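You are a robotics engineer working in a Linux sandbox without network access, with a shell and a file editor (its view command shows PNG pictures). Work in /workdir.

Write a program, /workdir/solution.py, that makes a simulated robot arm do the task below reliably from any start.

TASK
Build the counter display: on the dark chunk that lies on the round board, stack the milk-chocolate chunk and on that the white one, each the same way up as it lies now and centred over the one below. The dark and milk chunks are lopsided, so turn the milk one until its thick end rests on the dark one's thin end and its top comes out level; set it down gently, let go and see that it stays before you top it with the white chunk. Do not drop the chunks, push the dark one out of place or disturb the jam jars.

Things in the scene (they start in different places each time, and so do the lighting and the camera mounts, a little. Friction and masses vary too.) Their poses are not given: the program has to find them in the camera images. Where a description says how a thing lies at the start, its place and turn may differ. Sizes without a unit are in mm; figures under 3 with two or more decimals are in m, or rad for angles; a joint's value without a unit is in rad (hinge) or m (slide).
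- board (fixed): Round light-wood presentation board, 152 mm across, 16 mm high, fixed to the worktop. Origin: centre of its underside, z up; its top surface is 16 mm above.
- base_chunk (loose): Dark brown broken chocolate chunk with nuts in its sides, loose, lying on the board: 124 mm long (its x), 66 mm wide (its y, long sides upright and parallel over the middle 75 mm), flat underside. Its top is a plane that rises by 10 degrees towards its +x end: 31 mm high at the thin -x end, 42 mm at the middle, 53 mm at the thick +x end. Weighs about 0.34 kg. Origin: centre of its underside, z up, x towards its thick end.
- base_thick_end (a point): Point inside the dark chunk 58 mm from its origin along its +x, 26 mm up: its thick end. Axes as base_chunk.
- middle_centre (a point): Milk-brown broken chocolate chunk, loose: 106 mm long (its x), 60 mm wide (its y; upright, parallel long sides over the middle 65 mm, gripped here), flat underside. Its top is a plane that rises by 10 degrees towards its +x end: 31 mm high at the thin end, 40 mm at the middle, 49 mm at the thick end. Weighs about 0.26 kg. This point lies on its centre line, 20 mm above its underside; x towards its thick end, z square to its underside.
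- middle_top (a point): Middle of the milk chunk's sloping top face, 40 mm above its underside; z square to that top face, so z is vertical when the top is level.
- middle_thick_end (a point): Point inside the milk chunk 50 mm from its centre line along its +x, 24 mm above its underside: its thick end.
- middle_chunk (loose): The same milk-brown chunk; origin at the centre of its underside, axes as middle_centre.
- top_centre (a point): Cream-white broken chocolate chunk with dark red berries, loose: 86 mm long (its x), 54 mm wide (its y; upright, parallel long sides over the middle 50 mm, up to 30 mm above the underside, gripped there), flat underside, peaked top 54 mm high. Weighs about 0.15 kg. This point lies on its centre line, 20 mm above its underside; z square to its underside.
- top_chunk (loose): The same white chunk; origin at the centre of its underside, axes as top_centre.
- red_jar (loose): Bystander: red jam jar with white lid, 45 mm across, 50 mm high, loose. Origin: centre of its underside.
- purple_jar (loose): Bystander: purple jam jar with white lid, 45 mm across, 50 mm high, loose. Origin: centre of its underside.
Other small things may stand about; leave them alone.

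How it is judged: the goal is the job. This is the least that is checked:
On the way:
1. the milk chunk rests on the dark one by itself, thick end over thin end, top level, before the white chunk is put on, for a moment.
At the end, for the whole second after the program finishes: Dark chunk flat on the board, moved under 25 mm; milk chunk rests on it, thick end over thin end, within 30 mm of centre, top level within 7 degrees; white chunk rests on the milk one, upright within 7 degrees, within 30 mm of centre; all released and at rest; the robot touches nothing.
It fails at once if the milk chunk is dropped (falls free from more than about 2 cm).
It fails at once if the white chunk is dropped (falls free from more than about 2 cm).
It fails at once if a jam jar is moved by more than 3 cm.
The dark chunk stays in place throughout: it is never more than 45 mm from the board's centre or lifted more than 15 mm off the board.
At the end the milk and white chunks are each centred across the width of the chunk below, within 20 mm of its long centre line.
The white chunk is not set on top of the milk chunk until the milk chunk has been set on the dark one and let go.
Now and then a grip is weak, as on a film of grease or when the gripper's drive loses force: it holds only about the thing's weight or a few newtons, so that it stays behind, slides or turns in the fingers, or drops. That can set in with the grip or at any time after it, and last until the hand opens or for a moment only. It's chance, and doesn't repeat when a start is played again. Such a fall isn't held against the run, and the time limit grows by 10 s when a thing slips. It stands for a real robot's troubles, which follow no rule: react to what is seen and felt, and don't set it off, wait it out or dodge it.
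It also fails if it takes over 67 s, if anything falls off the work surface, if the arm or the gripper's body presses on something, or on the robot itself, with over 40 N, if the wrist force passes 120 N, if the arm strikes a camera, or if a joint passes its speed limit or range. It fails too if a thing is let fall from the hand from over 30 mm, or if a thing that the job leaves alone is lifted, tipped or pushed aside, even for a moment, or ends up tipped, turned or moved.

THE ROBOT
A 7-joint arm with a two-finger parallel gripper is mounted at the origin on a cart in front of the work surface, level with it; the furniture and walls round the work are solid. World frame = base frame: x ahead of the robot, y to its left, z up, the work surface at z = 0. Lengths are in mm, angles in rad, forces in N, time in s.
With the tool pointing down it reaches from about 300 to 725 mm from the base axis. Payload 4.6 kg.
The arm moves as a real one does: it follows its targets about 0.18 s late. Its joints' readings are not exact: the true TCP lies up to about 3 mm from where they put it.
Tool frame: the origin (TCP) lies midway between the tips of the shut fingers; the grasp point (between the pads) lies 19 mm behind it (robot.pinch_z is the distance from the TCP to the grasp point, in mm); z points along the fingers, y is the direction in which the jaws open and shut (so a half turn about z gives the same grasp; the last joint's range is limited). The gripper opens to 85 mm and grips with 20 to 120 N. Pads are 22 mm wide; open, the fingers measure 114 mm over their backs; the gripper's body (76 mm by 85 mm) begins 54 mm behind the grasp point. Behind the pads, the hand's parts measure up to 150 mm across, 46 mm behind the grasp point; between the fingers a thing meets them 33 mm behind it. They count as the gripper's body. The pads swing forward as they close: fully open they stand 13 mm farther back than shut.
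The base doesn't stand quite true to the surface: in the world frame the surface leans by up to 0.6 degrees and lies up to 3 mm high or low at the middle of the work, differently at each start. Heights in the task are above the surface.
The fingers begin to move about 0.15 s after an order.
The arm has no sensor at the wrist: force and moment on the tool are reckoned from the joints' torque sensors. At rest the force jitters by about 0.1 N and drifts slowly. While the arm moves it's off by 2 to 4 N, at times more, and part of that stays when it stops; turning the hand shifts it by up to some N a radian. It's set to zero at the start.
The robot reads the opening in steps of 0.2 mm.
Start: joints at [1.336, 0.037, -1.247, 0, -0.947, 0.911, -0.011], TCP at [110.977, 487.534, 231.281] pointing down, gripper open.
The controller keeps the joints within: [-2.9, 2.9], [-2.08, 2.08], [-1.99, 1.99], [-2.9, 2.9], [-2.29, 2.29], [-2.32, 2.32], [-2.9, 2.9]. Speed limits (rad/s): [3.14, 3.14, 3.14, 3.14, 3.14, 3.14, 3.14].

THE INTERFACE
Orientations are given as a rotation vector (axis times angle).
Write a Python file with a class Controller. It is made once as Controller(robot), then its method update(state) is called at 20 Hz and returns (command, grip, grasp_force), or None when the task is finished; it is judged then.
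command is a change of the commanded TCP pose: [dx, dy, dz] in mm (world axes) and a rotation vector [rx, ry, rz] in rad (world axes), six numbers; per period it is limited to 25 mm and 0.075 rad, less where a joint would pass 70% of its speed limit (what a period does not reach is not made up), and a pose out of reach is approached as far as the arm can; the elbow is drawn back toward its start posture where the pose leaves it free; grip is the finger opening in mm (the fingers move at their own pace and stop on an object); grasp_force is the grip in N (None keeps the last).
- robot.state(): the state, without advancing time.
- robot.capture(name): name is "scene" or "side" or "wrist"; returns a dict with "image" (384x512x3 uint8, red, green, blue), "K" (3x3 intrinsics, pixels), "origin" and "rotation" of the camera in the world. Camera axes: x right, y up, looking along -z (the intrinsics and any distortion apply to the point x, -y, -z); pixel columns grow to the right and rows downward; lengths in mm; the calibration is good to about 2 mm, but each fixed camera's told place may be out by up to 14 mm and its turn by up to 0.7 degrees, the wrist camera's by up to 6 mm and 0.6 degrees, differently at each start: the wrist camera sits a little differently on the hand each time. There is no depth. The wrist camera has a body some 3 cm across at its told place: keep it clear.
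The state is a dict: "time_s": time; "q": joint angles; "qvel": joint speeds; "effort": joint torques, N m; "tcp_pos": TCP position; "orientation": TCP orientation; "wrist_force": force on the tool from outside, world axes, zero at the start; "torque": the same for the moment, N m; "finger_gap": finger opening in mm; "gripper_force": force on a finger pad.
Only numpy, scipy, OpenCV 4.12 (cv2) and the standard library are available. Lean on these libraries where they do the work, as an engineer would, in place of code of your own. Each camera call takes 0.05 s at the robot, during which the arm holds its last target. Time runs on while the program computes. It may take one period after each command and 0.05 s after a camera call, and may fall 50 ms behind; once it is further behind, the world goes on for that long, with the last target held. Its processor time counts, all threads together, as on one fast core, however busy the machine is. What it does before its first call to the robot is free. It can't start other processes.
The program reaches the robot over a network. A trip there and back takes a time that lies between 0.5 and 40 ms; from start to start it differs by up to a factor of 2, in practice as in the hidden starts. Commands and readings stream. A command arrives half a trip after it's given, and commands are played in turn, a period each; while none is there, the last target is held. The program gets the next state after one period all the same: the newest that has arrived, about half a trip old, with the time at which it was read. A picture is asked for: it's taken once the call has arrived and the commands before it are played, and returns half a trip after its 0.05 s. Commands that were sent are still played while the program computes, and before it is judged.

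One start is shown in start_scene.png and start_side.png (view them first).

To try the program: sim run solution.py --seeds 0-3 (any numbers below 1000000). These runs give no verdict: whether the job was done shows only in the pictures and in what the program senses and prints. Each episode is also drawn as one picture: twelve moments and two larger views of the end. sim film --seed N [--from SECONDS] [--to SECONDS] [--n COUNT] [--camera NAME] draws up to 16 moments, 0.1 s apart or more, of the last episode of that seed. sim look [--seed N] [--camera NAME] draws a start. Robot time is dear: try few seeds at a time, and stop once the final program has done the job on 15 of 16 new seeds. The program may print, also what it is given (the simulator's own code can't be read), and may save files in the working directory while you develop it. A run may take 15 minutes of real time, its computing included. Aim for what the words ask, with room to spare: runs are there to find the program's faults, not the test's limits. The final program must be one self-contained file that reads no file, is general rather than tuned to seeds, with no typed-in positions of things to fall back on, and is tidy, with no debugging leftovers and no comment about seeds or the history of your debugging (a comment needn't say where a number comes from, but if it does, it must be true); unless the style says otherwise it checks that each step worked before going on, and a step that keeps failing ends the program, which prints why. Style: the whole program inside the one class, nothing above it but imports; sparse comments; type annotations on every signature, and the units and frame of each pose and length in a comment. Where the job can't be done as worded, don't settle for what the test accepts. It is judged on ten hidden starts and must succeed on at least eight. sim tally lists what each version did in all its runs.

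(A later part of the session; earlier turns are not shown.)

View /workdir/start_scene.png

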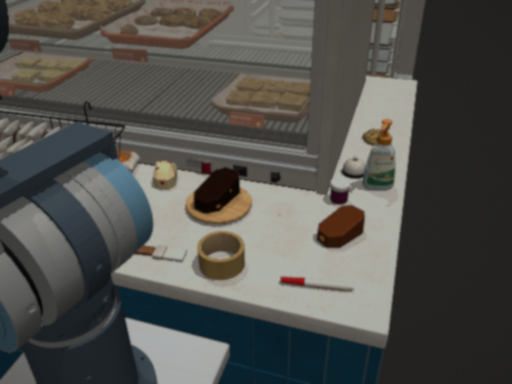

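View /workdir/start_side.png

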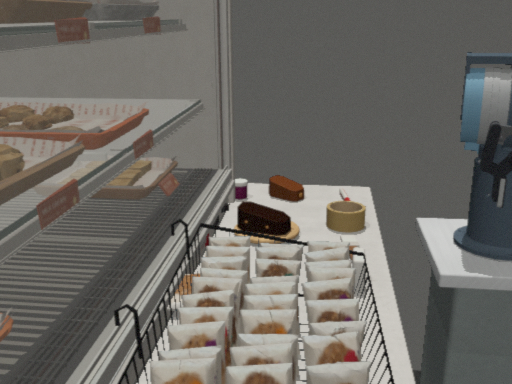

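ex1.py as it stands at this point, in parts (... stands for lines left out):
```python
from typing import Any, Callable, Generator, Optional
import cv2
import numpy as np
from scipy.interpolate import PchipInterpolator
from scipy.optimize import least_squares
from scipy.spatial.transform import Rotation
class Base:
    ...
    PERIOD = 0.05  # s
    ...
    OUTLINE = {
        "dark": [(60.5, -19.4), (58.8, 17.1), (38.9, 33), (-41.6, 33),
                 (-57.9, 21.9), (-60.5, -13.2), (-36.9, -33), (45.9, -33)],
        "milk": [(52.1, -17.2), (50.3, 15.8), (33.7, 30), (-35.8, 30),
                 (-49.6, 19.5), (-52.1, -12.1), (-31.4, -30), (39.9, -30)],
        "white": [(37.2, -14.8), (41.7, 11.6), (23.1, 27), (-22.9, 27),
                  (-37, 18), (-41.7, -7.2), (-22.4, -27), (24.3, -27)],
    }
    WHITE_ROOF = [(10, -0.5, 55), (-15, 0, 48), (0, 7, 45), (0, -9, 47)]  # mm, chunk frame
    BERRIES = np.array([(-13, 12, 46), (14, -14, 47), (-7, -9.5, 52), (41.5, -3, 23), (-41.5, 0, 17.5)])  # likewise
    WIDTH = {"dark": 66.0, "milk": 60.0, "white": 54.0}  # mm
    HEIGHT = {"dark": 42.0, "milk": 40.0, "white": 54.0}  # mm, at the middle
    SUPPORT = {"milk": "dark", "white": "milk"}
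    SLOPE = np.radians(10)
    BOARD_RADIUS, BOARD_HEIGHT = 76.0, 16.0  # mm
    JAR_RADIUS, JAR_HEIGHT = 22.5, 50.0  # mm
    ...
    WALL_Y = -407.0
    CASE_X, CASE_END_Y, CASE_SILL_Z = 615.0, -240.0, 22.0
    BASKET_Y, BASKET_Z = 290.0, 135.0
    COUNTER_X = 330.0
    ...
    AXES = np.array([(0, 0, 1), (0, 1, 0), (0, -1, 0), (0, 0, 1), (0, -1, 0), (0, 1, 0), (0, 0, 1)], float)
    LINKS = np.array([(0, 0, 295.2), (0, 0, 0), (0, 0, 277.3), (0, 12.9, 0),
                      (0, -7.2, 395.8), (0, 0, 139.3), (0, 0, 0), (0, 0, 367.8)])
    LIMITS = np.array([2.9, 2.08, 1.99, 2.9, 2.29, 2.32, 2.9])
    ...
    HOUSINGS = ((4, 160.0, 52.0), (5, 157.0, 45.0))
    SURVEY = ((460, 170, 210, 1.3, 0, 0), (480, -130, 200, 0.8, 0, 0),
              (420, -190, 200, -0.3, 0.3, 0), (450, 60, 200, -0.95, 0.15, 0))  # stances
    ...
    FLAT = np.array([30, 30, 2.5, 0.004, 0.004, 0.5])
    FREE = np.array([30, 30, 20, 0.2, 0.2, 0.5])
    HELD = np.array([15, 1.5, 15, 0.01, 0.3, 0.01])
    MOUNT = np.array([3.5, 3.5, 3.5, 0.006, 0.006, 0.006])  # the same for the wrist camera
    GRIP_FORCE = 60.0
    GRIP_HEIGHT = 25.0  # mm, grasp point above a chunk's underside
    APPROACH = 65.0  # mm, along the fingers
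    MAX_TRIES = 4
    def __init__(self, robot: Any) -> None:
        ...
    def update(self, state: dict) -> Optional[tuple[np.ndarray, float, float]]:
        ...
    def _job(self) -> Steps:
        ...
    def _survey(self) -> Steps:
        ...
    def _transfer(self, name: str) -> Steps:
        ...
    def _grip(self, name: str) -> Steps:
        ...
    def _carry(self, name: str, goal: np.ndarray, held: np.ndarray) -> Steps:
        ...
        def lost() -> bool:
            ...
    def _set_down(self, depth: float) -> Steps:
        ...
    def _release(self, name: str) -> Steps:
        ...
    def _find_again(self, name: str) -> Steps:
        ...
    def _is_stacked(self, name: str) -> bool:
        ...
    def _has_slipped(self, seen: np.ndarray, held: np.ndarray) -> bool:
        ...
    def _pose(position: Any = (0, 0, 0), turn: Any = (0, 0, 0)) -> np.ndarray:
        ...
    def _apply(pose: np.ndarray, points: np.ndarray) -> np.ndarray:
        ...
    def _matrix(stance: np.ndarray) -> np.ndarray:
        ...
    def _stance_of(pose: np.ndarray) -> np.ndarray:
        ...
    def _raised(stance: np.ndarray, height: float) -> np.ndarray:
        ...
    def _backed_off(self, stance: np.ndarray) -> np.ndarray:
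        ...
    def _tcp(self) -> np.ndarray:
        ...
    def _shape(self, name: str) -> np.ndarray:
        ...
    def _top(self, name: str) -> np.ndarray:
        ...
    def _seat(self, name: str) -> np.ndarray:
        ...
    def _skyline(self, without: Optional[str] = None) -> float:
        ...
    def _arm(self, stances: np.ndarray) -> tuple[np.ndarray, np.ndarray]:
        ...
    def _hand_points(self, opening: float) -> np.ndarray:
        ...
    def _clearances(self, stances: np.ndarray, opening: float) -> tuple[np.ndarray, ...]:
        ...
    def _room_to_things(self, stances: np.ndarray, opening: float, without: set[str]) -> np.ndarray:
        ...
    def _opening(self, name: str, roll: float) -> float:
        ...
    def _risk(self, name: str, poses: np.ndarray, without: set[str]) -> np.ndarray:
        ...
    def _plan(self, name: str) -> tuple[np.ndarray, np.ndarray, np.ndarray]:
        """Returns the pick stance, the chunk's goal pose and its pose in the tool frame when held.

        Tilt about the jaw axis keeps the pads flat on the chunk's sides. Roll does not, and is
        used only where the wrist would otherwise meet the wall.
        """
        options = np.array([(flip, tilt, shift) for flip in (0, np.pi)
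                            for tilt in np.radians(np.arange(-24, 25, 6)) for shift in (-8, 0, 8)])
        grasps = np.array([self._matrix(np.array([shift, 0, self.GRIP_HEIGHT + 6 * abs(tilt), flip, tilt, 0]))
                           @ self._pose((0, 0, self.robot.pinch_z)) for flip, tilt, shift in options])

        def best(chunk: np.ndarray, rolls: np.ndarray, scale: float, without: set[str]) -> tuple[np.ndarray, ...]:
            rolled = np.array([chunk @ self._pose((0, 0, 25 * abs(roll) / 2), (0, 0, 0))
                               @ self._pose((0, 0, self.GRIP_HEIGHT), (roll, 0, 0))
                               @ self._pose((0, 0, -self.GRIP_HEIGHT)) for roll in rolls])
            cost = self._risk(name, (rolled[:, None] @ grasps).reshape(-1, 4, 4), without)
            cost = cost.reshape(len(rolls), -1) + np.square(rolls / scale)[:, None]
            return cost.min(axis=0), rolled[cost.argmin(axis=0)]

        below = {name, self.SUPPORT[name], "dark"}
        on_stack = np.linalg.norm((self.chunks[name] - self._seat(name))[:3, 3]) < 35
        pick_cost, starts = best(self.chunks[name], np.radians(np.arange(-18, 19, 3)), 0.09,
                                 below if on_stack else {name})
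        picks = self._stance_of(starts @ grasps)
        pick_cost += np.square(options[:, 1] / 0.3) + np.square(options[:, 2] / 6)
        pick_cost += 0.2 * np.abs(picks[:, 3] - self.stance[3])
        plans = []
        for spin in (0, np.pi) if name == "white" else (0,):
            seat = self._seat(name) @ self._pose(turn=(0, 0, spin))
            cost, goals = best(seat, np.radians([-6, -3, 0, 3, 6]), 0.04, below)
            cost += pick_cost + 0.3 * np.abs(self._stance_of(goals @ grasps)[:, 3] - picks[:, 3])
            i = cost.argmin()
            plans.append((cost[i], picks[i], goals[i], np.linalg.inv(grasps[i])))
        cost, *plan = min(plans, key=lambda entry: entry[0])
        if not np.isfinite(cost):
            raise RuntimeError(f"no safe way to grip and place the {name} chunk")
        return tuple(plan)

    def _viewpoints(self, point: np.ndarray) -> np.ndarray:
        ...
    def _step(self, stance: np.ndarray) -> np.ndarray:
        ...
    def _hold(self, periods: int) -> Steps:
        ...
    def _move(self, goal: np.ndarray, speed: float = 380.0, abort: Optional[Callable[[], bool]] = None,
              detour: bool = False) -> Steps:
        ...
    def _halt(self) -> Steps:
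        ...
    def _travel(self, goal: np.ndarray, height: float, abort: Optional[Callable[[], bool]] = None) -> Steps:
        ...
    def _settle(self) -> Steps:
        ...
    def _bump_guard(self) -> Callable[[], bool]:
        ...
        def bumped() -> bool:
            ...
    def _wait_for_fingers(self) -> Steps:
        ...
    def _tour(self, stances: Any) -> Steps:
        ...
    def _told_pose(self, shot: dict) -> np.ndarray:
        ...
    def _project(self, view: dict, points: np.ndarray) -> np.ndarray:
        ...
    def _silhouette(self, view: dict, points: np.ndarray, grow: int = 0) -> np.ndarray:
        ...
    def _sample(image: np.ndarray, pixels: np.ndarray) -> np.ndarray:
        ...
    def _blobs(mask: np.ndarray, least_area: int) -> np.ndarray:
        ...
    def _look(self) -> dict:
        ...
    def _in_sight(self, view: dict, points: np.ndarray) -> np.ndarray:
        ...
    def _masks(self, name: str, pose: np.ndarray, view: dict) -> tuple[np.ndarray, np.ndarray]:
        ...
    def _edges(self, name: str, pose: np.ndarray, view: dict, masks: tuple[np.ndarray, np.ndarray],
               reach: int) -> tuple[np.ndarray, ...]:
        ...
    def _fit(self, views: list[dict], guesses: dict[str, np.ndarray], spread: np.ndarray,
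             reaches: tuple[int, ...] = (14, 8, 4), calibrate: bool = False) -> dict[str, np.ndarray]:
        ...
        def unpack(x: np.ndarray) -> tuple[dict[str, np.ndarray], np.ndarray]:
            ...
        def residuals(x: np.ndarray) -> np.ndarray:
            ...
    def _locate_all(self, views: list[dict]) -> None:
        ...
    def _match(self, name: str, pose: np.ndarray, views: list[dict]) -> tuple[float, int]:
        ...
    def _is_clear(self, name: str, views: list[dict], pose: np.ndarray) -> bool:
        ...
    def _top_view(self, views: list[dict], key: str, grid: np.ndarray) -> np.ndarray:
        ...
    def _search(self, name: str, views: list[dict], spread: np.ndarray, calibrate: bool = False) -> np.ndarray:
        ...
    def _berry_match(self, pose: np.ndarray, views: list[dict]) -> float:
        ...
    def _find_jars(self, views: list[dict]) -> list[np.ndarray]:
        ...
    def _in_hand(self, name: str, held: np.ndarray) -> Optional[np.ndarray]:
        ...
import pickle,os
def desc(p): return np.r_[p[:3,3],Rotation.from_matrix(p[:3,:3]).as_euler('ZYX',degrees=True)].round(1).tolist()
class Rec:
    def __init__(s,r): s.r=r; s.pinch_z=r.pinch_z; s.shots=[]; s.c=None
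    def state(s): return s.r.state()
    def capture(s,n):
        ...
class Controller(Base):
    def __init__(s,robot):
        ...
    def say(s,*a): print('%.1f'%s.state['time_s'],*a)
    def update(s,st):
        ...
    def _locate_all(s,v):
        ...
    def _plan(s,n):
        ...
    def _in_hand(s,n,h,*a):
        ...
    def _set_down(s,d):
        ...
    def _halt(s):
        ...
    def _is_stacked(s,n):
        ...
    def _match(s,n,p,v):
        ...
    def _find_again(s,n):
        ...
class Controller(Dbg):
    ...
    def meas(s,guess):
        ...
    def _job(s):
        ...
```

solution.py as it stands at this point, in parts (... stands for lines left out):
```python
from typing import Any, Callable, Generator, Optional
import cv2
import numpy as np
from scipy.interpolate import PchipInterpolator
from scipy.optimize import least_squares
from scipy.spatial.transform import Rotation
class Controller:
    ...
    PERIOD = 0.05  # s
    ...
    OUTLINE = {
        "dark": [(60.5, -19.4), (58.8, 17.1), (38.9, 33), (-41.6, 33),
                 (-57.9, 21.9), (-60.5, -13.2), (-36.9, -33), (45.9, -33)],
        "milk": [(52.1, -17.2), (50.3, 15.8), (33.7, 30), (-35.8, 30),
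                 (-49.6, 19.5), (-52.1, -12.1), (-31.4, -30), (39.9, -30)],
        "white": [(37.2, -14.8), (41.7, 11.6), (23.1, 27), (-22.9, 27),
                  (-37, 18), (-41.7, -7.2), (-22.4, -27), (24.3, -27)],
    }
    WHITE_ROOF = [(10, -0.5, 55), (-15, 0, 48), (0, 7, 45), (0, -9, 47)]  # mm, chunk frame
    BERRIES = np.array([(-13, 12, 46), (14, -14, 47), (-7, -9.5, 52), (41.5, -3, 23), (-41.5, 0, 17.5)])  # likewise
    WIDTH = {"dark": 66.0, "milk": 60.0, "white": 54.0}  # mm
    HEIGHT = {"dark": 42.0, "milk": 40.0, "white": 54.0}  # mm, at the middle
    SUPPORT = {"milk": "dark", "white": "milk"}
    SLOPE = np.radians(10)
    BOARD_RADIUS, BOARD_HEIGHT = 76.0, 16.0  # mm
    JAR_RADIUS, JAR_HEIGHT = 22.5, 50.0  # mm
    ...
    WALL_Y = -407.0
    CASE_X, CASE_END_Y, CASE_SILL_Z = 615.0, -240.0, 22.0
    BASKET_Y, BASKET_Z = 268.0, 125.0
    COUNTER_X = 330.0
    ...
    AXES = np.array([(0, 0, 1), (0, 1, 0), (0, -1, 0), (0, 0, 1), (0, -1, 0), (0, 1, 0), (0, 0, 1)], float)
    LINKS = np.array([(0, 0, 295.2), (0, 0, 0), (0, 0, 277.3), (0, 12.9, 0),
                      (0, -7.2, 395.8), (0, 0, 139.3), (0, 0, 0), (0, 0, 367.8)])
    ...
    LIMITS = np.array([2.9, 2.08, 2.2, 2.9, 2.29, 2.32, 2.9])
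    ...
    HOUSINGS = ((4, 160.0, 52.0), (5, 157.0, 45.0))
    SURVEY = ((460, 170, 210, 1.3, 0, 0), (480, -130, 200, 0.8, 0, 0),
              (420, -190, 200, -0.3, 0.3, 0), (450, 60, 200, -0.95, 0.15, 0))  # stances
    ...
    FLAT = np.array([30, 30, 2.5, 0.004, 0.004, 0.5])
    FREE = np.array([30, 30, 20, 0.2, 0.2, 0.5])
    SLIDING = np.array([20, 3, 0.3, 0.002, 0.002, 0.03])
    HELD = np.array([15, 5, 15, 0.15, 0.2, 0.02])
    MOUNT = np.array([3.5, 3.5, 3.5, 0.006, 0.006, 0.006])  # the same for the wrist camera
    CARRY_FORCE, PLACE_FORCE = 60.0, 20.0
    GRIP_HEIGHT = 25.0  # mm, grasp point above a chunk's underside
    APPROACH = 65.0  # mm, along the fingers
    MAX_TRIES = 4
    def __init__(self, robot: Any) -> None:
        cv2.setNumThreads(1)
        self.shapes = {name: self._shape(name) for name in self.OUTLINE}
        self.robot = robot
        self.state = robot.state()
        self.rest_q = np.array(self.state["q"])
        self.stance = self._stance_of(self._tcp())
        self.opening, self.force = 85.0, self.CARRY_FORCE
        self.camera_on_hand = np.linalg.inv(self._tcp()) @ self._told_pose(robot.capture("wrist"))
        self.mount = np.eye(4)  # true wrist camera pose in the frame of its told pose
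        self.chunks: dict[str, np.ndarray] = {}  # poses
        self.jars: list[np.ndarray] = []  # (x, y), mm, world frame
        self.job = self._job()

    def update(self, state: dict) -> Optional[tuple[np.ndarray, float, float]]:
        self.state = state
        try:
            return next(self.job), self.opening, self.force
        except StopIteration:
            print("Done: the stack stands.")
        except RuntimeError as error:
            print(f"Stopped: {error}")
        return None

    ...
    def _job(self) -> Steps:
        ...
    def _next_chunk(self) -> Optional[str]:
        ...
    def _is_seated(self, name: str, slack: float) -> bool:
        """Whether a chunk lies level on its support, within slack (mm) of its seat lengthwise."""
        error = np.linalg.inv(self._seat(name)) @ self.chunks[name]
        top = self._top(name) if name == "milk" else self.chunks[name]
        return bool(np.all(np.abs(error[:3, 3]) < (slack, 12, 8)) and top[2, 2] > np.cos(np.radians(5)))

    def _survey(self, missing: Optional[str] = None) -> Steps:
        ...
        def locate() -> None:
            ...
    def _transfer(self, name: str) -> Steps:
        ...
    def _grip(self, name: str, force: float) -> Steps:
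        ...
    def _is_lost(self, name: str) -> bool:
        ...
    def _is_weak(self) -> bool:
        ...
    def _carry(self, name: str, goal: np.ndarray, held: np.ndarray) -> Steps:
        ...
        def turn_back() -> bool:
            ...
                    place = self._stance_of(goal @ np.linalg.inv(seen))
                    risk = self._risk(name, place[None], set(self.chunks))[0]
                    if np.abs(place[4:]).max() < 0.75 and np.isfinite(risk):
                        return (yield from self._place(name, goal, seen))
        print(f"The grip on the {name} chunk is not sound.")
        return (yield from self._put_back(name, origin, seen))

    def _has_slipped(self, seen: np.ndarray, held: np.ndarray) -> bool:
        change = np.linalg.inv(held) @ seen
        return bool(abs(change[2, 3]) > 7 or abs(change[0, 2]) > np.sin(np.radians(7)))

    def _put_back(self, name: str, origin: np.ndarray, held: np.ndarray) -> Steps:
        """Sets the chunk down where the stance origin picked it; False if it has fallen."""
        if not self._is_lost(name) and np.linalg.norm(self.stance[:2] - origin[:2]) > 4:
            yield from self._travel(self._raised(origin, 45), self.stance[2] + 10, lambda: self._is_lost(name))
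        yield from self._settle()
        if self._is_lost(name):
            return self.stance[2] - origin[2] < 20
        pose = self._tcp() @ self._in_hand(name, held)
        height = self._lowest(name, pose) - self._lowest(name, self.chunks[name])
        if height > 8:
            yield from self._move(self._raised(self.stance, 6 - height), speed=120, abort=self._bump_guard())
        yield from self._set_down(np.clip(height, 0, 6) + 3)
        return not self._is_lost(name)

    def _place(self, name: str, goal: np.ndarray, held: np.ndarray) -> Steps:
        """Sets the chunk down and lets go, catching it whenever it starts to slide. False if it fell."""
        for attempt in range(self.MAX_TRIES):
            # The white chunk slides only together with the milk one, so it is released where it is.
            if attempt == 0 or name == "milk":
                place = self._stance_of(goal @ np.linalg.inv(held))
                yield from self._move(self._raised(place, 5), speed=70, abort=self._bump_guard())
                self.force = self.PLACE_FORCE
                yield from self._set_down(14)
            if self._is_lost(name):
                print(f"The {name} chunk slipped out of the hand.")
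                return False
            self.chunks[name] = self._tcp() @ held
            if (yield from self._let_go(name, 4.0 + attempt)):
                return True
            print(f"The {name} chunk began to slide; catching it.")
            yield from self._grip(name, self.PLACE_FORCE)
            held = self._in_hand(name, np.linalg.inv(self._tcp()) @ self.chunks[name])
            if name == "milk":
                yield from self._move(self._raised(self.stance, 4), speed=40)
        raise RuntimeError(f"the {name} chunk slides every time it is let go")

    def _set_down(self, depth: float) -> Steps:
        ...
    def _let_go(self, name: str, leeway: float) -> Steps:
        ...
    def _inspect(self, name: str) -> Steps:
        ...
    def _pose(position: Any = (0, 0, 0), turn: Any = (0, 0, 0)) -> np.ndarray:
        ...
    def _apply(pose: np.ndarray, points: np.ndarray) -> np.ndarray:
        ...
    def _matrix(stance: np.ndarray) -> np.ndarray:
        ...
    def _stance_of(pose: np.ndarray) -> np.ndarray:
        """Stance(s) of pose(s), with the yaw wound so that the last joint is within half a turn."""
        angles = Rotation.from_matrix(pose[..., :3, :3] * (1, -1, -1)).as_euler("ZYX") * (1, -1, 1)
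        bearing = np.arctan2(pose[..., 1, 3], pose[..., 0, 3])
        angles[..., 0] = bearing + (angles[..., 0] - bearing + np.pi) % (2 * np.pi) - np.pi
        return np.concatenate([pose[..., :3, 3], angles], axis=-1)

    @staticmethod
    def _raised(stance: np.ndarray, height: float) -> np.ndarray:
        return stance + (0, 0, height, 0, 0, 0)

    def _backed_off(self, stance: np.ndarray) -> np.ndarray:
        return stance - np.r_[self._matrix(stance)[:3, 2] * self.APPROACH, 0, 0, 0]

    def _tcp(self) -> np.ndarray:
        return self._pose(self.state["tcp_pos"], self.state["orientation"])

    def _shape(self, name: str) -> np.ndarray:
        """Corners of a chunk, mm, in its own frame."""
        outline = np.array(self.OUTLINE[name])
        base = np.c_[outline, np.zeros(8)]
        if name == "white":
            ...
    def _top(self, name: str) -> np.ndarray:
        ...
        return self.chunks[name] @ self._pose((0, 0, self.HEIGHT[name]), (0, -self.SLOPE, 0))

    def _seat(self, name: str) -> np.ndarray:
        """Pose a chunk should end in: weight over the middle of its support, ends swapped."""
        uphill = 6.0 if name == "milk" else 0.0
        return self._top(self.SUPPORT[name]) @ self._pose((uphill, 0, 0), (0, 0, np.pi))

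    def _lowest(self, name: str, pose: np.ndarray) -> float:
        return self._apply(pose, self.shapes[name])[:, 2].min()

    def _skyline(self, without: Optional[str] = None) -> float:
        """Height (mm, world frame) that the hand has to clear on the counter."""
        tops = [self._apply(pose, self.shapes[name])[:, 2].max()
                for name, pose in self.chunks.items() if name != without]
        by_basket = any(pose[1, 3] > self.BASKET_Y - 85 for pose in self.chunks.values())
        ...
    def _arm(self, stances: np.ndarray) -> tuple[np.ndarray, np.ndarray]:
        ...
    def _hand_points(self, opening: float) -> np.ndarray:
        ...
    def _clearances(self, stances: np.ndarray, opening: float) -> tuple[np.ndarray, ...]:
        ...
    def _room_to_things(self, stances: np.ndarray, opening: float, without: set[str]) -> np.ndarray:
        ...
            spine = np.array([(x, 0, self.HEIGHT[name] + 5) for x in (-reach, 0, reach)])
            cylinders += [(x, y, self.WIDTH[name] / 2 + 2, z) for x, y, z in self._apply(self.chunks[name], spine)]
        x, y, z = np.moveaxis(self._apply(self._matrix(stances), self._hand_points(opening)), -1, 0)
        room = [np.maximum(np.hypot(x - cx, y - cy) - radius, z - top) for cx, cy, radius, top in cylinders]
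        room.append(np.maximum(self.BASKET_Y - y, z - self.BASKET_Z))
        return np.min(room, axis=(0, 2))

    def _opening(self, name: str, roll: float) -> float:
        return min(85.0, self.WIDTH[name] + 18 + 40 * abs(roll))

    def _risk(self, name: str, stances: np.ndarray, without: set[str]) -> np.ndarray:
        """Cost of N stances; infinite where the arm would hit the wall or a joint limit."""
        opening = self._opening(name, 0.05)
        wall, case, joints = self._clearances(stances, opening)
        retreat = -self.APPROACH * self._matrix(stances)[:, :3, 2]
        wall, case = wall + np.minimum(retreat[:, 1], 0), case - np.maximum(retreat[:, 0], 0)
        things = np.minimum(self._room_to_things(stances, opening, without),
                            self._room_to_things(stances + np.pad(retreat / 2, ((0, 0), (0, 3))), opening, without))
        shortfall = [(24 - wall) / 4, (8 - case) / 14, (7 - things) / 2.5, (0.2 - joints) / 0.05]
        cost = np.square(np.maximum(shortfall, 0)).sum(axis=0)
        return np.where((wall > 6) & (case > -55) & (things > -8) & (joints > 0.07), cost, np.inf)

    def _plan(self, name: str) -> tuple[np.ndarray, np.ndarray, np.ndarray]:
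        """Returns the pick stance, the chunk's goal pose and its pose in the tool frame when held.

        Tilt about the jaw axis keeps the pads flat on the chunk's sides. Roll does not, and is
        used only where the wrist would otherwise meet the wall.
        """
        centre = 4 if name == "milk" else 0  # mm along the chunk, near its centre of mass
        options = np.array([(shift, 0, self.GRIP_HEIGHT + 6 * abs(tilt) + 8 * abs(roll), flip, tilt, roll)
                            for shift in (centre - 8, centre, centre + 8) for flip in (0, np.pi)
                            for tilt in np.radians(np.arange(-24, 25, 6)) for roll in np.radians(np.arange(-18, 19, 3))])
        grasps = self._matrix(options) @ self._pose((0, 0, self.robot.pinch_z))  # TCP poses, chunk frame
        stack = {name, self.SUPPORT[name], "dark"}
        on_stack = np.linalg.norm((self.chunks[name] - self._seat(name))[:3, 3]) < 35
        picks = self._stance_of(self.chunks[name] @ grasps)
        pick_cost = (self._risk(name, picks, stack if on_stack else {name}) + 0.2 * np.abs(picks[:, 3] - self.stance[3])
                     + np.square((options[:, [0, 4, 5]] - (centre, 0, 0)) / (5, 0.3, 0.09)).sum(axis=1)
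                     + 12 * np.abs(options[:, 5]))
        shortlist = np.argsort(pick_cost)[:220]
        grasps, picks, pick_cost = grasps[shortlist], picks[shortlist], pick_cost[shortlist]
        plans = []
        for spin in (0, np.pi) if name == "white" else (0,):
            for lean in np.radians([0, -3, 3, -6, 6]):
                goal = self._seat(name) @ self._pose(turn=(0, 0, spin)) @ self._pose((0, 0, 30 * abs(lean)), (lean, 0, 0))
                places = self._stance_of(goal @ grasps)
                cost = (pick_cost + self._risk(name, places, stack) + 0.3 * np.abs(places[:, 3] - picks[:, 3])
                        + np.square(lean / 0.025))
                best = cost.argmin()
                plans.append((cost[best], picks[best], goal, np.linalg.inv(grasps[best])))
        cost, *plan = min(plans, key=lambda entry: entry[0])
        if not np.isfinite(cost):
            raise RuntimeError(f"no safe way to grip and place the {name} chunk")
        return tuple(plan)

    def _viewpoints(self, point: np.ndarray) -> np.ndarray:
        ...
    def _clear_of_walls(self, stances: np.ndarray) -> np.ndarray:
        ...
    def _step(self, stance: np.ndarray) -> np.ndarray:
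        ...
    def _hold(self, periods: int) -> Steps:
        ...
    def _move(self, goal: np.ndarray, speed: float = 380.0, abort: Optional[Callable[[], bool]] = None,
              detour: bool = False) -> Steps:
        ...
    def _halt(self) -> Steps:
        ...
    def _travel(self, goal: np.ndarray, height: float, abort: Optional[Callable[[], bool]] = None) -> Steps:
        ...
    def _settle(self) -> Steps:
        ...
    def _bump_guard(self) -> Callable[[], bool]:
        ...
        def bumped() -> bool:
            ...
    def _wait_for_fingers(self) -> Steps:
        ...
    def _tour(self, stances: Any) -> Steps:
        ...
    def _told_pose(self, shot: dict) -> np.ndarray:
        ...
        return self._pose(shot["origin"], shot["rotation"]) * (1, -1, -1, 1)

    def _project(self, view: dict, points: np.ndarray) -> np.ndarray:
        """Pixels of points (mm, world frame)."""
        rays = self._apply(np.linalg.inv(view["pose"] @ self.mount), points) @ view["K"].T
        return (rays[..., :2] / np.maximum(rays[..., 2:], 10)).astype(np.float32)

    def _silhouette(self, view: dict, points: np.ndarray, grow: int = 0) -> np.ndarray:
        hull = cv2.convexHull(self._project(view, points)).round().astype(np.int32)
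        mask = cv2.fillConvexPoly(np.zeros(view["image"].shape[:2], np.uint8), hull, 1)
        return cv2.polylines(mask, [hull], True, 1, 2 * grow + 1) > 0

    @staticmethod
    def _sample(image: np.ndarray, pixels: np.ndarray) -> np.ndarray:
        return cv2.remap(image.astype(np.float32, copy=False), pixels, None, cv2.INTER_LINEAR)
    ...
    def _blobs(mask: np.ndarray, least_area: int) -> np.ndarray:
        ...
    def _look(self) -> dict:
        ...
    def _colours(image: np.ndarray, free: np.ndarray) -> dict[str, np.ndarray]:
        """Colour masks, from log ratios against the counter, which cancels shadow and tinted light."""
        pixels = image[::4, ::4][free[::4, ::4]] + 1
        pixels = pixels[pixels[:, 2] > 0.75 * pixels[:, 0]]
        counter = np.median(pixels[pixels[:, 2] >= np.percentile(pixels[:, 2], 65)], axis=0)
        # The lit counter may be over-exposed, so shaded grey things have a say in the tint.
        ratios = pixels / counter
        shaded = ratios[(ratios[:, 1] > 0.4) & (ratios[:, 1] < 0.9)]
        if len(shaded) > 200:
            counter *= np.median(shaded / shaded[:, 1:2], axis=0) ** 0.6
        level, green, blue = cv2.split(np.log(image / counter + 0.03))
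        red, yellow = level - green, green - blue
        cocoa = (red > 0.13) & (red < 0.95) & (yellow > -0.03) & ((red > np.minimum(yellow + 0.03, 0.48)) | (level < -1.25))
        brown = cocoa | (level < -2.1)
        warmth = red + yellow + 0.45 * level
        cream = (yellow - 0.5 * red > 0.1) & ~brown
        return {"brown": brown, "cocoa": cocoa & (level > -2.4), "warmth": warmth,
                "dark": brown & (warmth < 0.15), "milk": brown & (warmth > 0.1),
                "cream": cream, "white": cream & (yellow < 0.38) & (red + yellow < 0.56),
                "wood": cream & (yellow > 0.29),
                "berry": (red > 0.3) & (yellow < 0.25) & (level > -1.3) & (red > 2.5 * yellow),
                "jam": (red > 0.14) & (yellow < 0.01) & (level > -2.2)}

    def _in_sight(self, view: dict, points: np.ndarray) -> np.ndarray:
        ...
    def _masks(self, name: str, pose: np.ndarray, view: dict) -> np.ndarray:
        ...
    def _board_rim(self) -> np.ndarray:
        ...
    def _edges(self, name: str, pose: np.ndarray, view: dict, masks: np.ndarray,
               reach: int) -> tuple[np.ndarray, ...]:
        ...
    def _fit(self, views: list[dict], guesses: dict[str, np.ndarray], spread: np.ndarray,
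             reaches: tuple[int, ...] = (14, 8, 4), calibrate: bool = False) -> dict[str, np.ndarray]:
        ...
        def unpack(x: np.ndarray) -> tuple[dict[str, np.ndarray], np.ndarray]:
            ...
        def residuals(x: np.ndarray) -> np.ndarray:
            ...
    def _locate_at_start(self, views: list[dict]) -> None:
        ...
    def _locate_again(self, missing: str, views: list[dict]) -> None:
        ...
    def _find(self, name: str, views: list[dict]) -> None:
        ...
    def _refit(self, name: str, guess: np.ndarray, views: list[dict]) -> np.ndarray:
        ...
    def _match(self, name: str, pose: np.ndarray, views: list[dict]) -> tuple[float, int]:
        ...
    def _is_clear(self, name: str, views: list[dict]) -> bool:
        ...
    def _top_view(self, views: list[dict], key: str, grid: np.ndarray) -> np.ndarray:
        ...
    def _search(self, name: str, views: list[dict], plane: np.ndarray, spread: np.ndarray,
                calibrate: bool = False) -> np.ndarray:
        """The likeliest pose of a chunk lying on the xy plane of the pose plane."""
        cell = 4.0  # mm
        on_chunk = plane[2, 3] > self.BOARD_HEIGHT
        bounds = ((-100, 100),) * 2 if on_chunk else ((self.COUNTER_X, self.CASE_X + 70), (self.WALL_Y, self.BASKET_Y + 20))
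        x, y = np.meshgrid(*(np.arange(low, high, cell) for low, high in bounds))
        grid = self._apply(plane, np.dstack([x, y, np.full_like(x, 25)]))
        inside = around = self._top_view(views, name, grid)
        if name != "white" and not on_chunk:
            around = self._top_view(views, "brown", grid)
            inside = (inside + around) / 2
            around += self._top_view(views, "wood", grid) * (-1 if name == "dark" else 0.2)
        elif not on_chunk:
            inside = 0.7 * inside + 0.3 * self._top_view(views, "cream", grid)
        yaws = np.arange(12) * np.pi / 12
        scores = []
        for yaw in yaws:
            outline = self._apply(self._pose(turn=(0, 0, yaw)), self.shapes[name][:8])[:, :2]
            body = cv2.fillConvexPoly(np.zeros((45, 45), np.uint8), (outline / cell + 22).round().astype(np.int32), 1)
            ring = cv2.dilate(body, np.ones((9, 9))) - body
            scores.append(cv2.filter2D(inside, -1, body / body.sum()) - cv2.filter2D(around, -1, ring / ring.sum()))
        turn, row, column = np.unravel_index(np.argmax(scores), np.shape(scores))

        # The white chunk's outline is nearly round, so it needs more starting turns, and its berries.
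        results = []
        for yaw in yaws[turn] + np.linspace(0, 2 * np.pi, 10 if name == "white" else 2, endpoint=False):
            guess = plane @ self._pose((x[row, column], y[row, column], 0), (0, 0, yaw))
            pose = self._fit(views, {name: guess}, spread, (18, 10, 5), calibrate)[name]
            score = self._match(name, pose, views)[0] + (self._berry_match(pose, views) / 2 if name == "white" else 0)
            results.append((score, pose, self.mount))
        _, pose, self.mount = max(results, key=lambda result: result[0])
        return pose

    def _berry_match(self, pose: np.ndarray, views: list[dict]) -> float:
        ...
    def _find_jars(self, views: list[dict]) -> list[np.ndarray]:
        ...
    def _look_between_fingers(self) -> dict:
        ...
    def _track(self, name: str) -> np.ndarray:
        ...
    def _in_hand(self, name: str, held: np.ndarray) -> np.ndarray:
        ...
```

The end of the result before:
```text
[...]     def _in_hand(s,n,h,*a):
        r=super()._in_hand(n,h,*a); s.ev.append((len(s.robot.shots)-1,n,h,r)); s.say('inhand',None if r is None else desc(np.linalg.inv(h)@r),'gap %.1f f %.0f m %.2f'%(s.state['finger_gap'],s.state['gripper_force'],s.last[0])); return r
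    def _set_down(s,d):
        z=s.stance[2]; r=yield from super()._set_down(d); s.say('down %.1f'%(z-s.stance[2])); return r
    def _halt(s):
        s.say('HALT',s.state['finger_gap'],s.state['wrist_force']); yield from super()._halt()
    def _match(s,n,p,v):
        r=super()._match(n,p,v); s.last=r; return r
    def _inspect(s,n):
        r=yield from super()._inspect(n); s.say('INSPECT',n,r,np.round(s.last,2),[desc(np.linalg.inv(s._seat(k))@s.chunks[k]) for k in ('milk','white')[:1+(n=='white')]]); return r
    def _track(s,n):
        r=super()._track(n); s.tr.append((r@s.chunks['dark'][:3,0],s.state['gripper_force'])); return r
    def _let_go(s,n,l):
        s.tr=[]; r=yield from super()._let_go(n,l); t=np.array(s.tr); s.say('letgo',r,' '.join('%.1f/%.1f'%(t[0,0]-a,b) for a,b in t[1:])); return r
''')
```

```bash
cd /workdir && python3 - <<'E'
s=open('solution.py').read()
def rep(a,b):
    global s
    assert s.count(a)==1,a
    s=s.replace(a,b)
rep('''        options = np.array([(shift, 0, self.GRIP_HEIGHT + 6 * abs(tilt) + 8 * abs(roll), flip, tilt, roll)
                            for shift in (centre - 8, centre, centre + 8) for flip in (0, np.pi)
                            for tilt in np.radians(np.arange(-24, 25, 6)) for roll in np.radians(np.arange(-18, 19, 3))])
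''','''        tilts, rolls = np.radians(np.arange(-24, 25, 6)), np.radians(np.arange(-18, 19, 3))
        options = np.array([(shift, 0, self.GRIP_HEIGHT + 6 * abs(tilt) + 8 * abs(roll), flip, tilt, roll)
                            for shift in (centre - 8, centre, centre + 8) for flip in (0, np.pi)
                            for tilt in tilts for roll in rolls])
''')
rep('''                goal = self._seat(name) @ self._pose(turn=(0, 0, spin)) @ self._pose((0, 0, 30 * abs(lean)), (lean, 0, 0))
''','''                seat = self._seat(name) @ self._pose(turn=(0, 0, spin))
                goal = seat @ self._pose((0, 0, 30 * abs(lean)), (lean, 0, 0))
''')
rep('''        cocoa = (red > 0.13) & (red < 0.95) & (yellow > -0.03) & ((red > np.minimum(yellow + 0.03, 0.48)) | (level < -1.25))
''','''        reddish = red > np.minimum(yellow + 0.03, 0.48)
        cocoa = (red > 0.13) & (red < 0.95) & (yellow > -0.03) & (reddish | (level < -1.25))
''')
rep('''        bounds = ((-100, 100),) * 2 if on_chunk else ((self.COUNTER_X, self.CASE_X + 70), (self.WALL_Y, self.BASKET_Y + 20))
''','''        counter = ((self.COUNTER_X, self.CASE_X + 70), (self.WALL_Y, self.BASKET_Y + 20))
        bounds = ((-100, 100),) * 2 if on_chunk else counter  # mm, plane frame
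''')
rep('''Roll does not, and is
        used only where the wrist would otherwise meet the wall.''','''Roll does not, so it
        costs more and is used only to keep clear of something.''')
rep('''"""Cost of N stances; infinite where the arm would hit the wall or a joint limit."""''','''"""Cost of N stances; infinite where the arm would hit something or a joint limit."""''')
rep('''        uphill = 6.0 if name == "milk" else 0.0
''','''        uphill = 6.0 if name == "milk" else 0.0  # mm, along the support's top
''')
rep('''    def _lowest(self, name: str, pose: np.ndarray) -> float:
''','''    def _lowest(self, name: str, pose: np.ndarray) -> float:
        """Height (mm, world frame) of a chunk's lowest corner."""
''')
rep('''    def _raised(stance: np.ndarray, height: float) -> np.ndarray:
''','''    def _raised(stance: np.ndarray, height: float) -> np.ndarray:
        """A stance moved up by height (mm, world frame)."""
''')
rep('''    def _tcp(self) -> np.ndarray:
''','''    def _tcp(self) -> np.ndarray:
        """The measured TCP pose."""
''')
rep('''    def _opening(self, name: str, roll: float) -> float:
''','''    def _opening(self, name: str, roll: float) -> float:
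        """Finger opening (mm) for going round a chunk."""
''')
rep('''    def _has_slipped(self, seen: np.ndarray, held: np.ndarray) -> bool:
''','''    def _has_slipped(self, seen: np.ndarray, held: np.ndarray) -> bool:
        """Compares the seen and the planned pose of the chunk, both in the tool frame."""
''')
rep('''        """Sets the chunk down and lets go, catching it whenever it starts to slide. False if it fell."""''',
'''        """Sets the chunk (pose held, tool frame) down at the pose goal and lets go, catching it
        whenever it starts to slide. Returns False if it fell."""''')
rep('''        """Sets the chunk down where the stance origin picked it; False if it has fallen."""''',
'''        """Sets the chunk (pose held, tool frame) down where the stance origin picked it; False if it fell."""''')
rep('''    def _silhouette(self, view: dict, points: np.ndarray, grow: int = 0) -> np.ndarray:
''','''    def _silhouette(self, view: dict, points: np.ndarray, grow: int = 0) -> np.ndarray:
        """Mask of the hull of points (mm, world frame), widened by grow (pixels)."""
''')
rep('''        self.opening, self.force = 85.0, self.CARRY_FORCE
        self.camera_on_hand = np.linalg.inv(self._tcp()) @ self._told_pose(robot.capture("wrist"))
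''','''        self.opening, self.force = 85.0, self.CARRY_FORCE  # mm, N
        self.camera_on_hand = np.linalg.inv(self._tcp()) @ self._told_pose(robot.capture("wrist"))  # tool frame
''')
rep('''            print("Done: the stack stands.")
''','''            offsets = {name: self._offset(name)[:3, 3].round(1).tolist() for name in self.SUPPORT}
            print(f"Done after {state['time_s']:.1f} s. Offsets from the seats, mm: {offsets}")
''')
rep('''        error = np.linalg.inv(self._seat(name)) @ self.chunks[name]
        top = self._top(name) if name == "milk" else self.chunks[name]
        return bool(np.all(np.abs(error[:3, 3]) < (slack, 12, 8)) and top[2, 2] > np.cos(np.radians(5)))
''','''        top = self._top(name) if name == "milk" else self.chunks[name]
        return bool(np.all(np.abs(self._offset(name)) < (slack, 12, 8)) and top[2, 2] > np.cos(np.radians(5)))
''')
rep("self._offset(name)[:3, 3].round","self._offset(name).round")
rep('''    def _lowest(self''','''    def _offset(self, name: str) -> np.ndarray:
        """Position of a chunk, mm, in the frame of its seat."""
        return (np.linalg.inv(self._seat(name)) @ self.chunks[name])[:3, 3]

    def _lowest(self''')
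open('solution.py','w').write(s)
E
awk 'length>120{print FILENAME": "FNR}' solution.py; python3 mk.py; sim run dbg.py --seeds 105 | cut -c1-220; sim run dbg.py --seeds 8 | cut -c1-220
```

```text
seed 105: ran (53.11 s, 1.52 s of it while the program computed)
  peaks (forces smoothed over 0.04 s; joint_speed as a share of its limit): {'wrist_N': 22.91, 'joint_speed': 0.64}
  printed:
    6.5 located 4 [('dark', [478.4, -65.2, 15.9, 7.3], 0.93, 179), ('milk', [492.3, 113.5, -1.1, -40.5], 0.91, 145), ('white', [496.2, -255.3, -0.8, -171.9], 0.92, 91)]
    6.5 plan milk [[495, 111, 5, 139, 0, 0], [479, -65, 64, 7, 10, 0]] [[335.2, 170.9], [43.9, 53.9], [0.6, 0.4]] [42.]
    13.2 inhand [-1.7, -1.2, 0.3, -0.1, -0.0, -0.4] gap 59.2 f 65 m 0.90
    16.6 inhand [-0.3, 0.2, -0.1, 0.2, -0.0, 0.4] gap 59.2 f 65 m 0.84
    18.3 down 4.5
    20.4 letgo True 0.5/0.9 0.8/0.1 0.7/0.1 0.6/0.0 0.6/0.0 0.7/0.0
    23.8 INSPECT milk True [ 0.91 62.  ] [[0.3, 0.7, 0.3, -0.3, -0.0, 0.0]]
    23.8 plan white [[496, -257, 6, 8, 0, -6], [477, -68, 106, 7, 0, -6]] [[26.6, 215.8], [12.0, 31.5], [0.7, 0.6]] [38.]
    27.8 inhand [1.6, -0.0, -2.4, -0.1, 0.0, 0.8] gap 53.6 f 62 m 0.88
    28.6 HALT 53.6 [ 3.12419089 -2.38371985 -2.9021113 ]
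    The grip on the white chunk is not sound.
    29.1 inhand [-0.4, 2.0, -2.2, 0.8, -0.1, 3.9] gap 53.6 f 17 m 0.90
    31.5 down 6.2
    36.1 INSPECT white True [  0.91 120.  ] [[0.3, 0.7, 0.3, -0.3, -0.0, 0.0], [-4.4, -193.1, -98.6, -178.2, -0.1, 0.1]]
    36.1 plan white [[497, -260, 7, 9, 0, -6], [477, -68, 106, 7, 0, -6]] [[23.8, 215.8], [12.1, 31.5], [0.7, 0.6]] [40.]
    39.6 inhand [1.7, 0.2, -3.1, -0.1, 0.0, 1.2] gap 53.4 f 62 m 0.83
    42.0 inhand [-0.4, -0.1, 0.4, -0.2, -0.0, -0.4] gap 53.4 f 62 m 0.88
    44.1 down 7.3
    47.9 letgo True 0.3/2.1 0.5/0.6 0.5/0.5 0.4/0.3 0.4/0.2 0.4/0.1 0.4/0.1 0.4/0.0 0.3/0.0 0.4/0.0
    51.6 INSPECT white True [  0.84 120.  ] [[0.3, 0.7, 0.3, -0.3, -0.0, 0.0], [0.5, -0.8, -1.1, -179.6, 0.0, -0.0]]
    Done after 51.6 s. Offsets from the seats, mm: {'milk': [0.3, 0.7, 0.3], 'white': [0.5, -0.8, -1.1]}
    saved 38
seed 105 drawn, picture: /workdir/pics/film_43_105.png
1 run
seed 8: ran (43.06 s, 1.34 s of it while the program computed)
  peaks (forces smoothed over 0.04 s; joint_speed as a share of its limit): {'wrist_N': 25.93, 'joint_speed': 0.64}
  printed:
    6.5 located 4 [('dark', [501.0, 1.3, 16.4, 9.6], 0.95, 172), ('milk', [451.0, -283.6, -0.8, -106.8], 0.95, 76), ('white', [494.0, 206.0, -1.4, 162.3], 0.97, 84)]
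    6.5 plan milk [[449, -291, 7, 73, -12, 0], [498, 1, 66, 10, -2, 0]] [[26.8, 249.7], [85.7, 4.3], [0.6, 0.7]] [57.]
    12.6 inhand [-0.3, -1.5, 1.6, -0.2, -0.0, -0.4] gap 59.0 f 65 m 0.97
    15.6 inhand [-0.1, 0.2, -0.1, -0.0, 0.0, 0.3] gap 59.0 f 65 m 0.89
    17.2 down 4.0
    19.2 letgo True 0.2/0.1 0.2/0.0 0.2/0.0 0.1/0.0 0.1/0.0
    22.9 INSPECT milk True [ 0.84 70.  ] [[-1.2, 0.5, 0.3, 0.4, -0.0, 0.0]]
    22.9 plan white [[499, 208, 9, 162, 12, -12], [498, -4, 109, 10, 12, -12]] [[314.5, 302.3], [10.4, 46.2], [0.2, 0.4]] [4.]
    28.6 inhand [0.5, -0.6, -1.6, -0.7, -0.0, -0.9] gap 54.0 f 61 m 0.87
    32.4 inhand [0.3, -0.2, -0.3, 0.1, 0.0, -0.6] gap 54.0 f 61 m 0.82
    33.5 down -0.2
    37.7 letgo True 0.4/1.0 0.5/0.4 0.5/0.4 0.4/0.3 0.5/0.3 0.6/0.3 0.6/0.3 0.7/0.3 0.7/0.4 0.8/0.2 0.8/0.4 0.8/0.4 0.8/0.3 0.7/0.5 0.8/0.5 0.9/0.1 0.9/0.0 1.0/0.0 1.0/0.0 1.1/0.0
    41.5 INSPECT white True [  0.86 120.  ] [[1.0, -0.4, 0.3, 0.3, -0.0, 0.0], [2.5, -3.0, -0.6, -0.7, 0.0, -0.0]]
    Done after 41.5 s. Offsets from the seats, mm: {'milk': [1.0, -0.4, 0.3], 'white': [2.5, -3.0, -0.6]}
    saved 39
seed 8 drawn, picture: /workdir/pics/film_44_8.png
1 run
```

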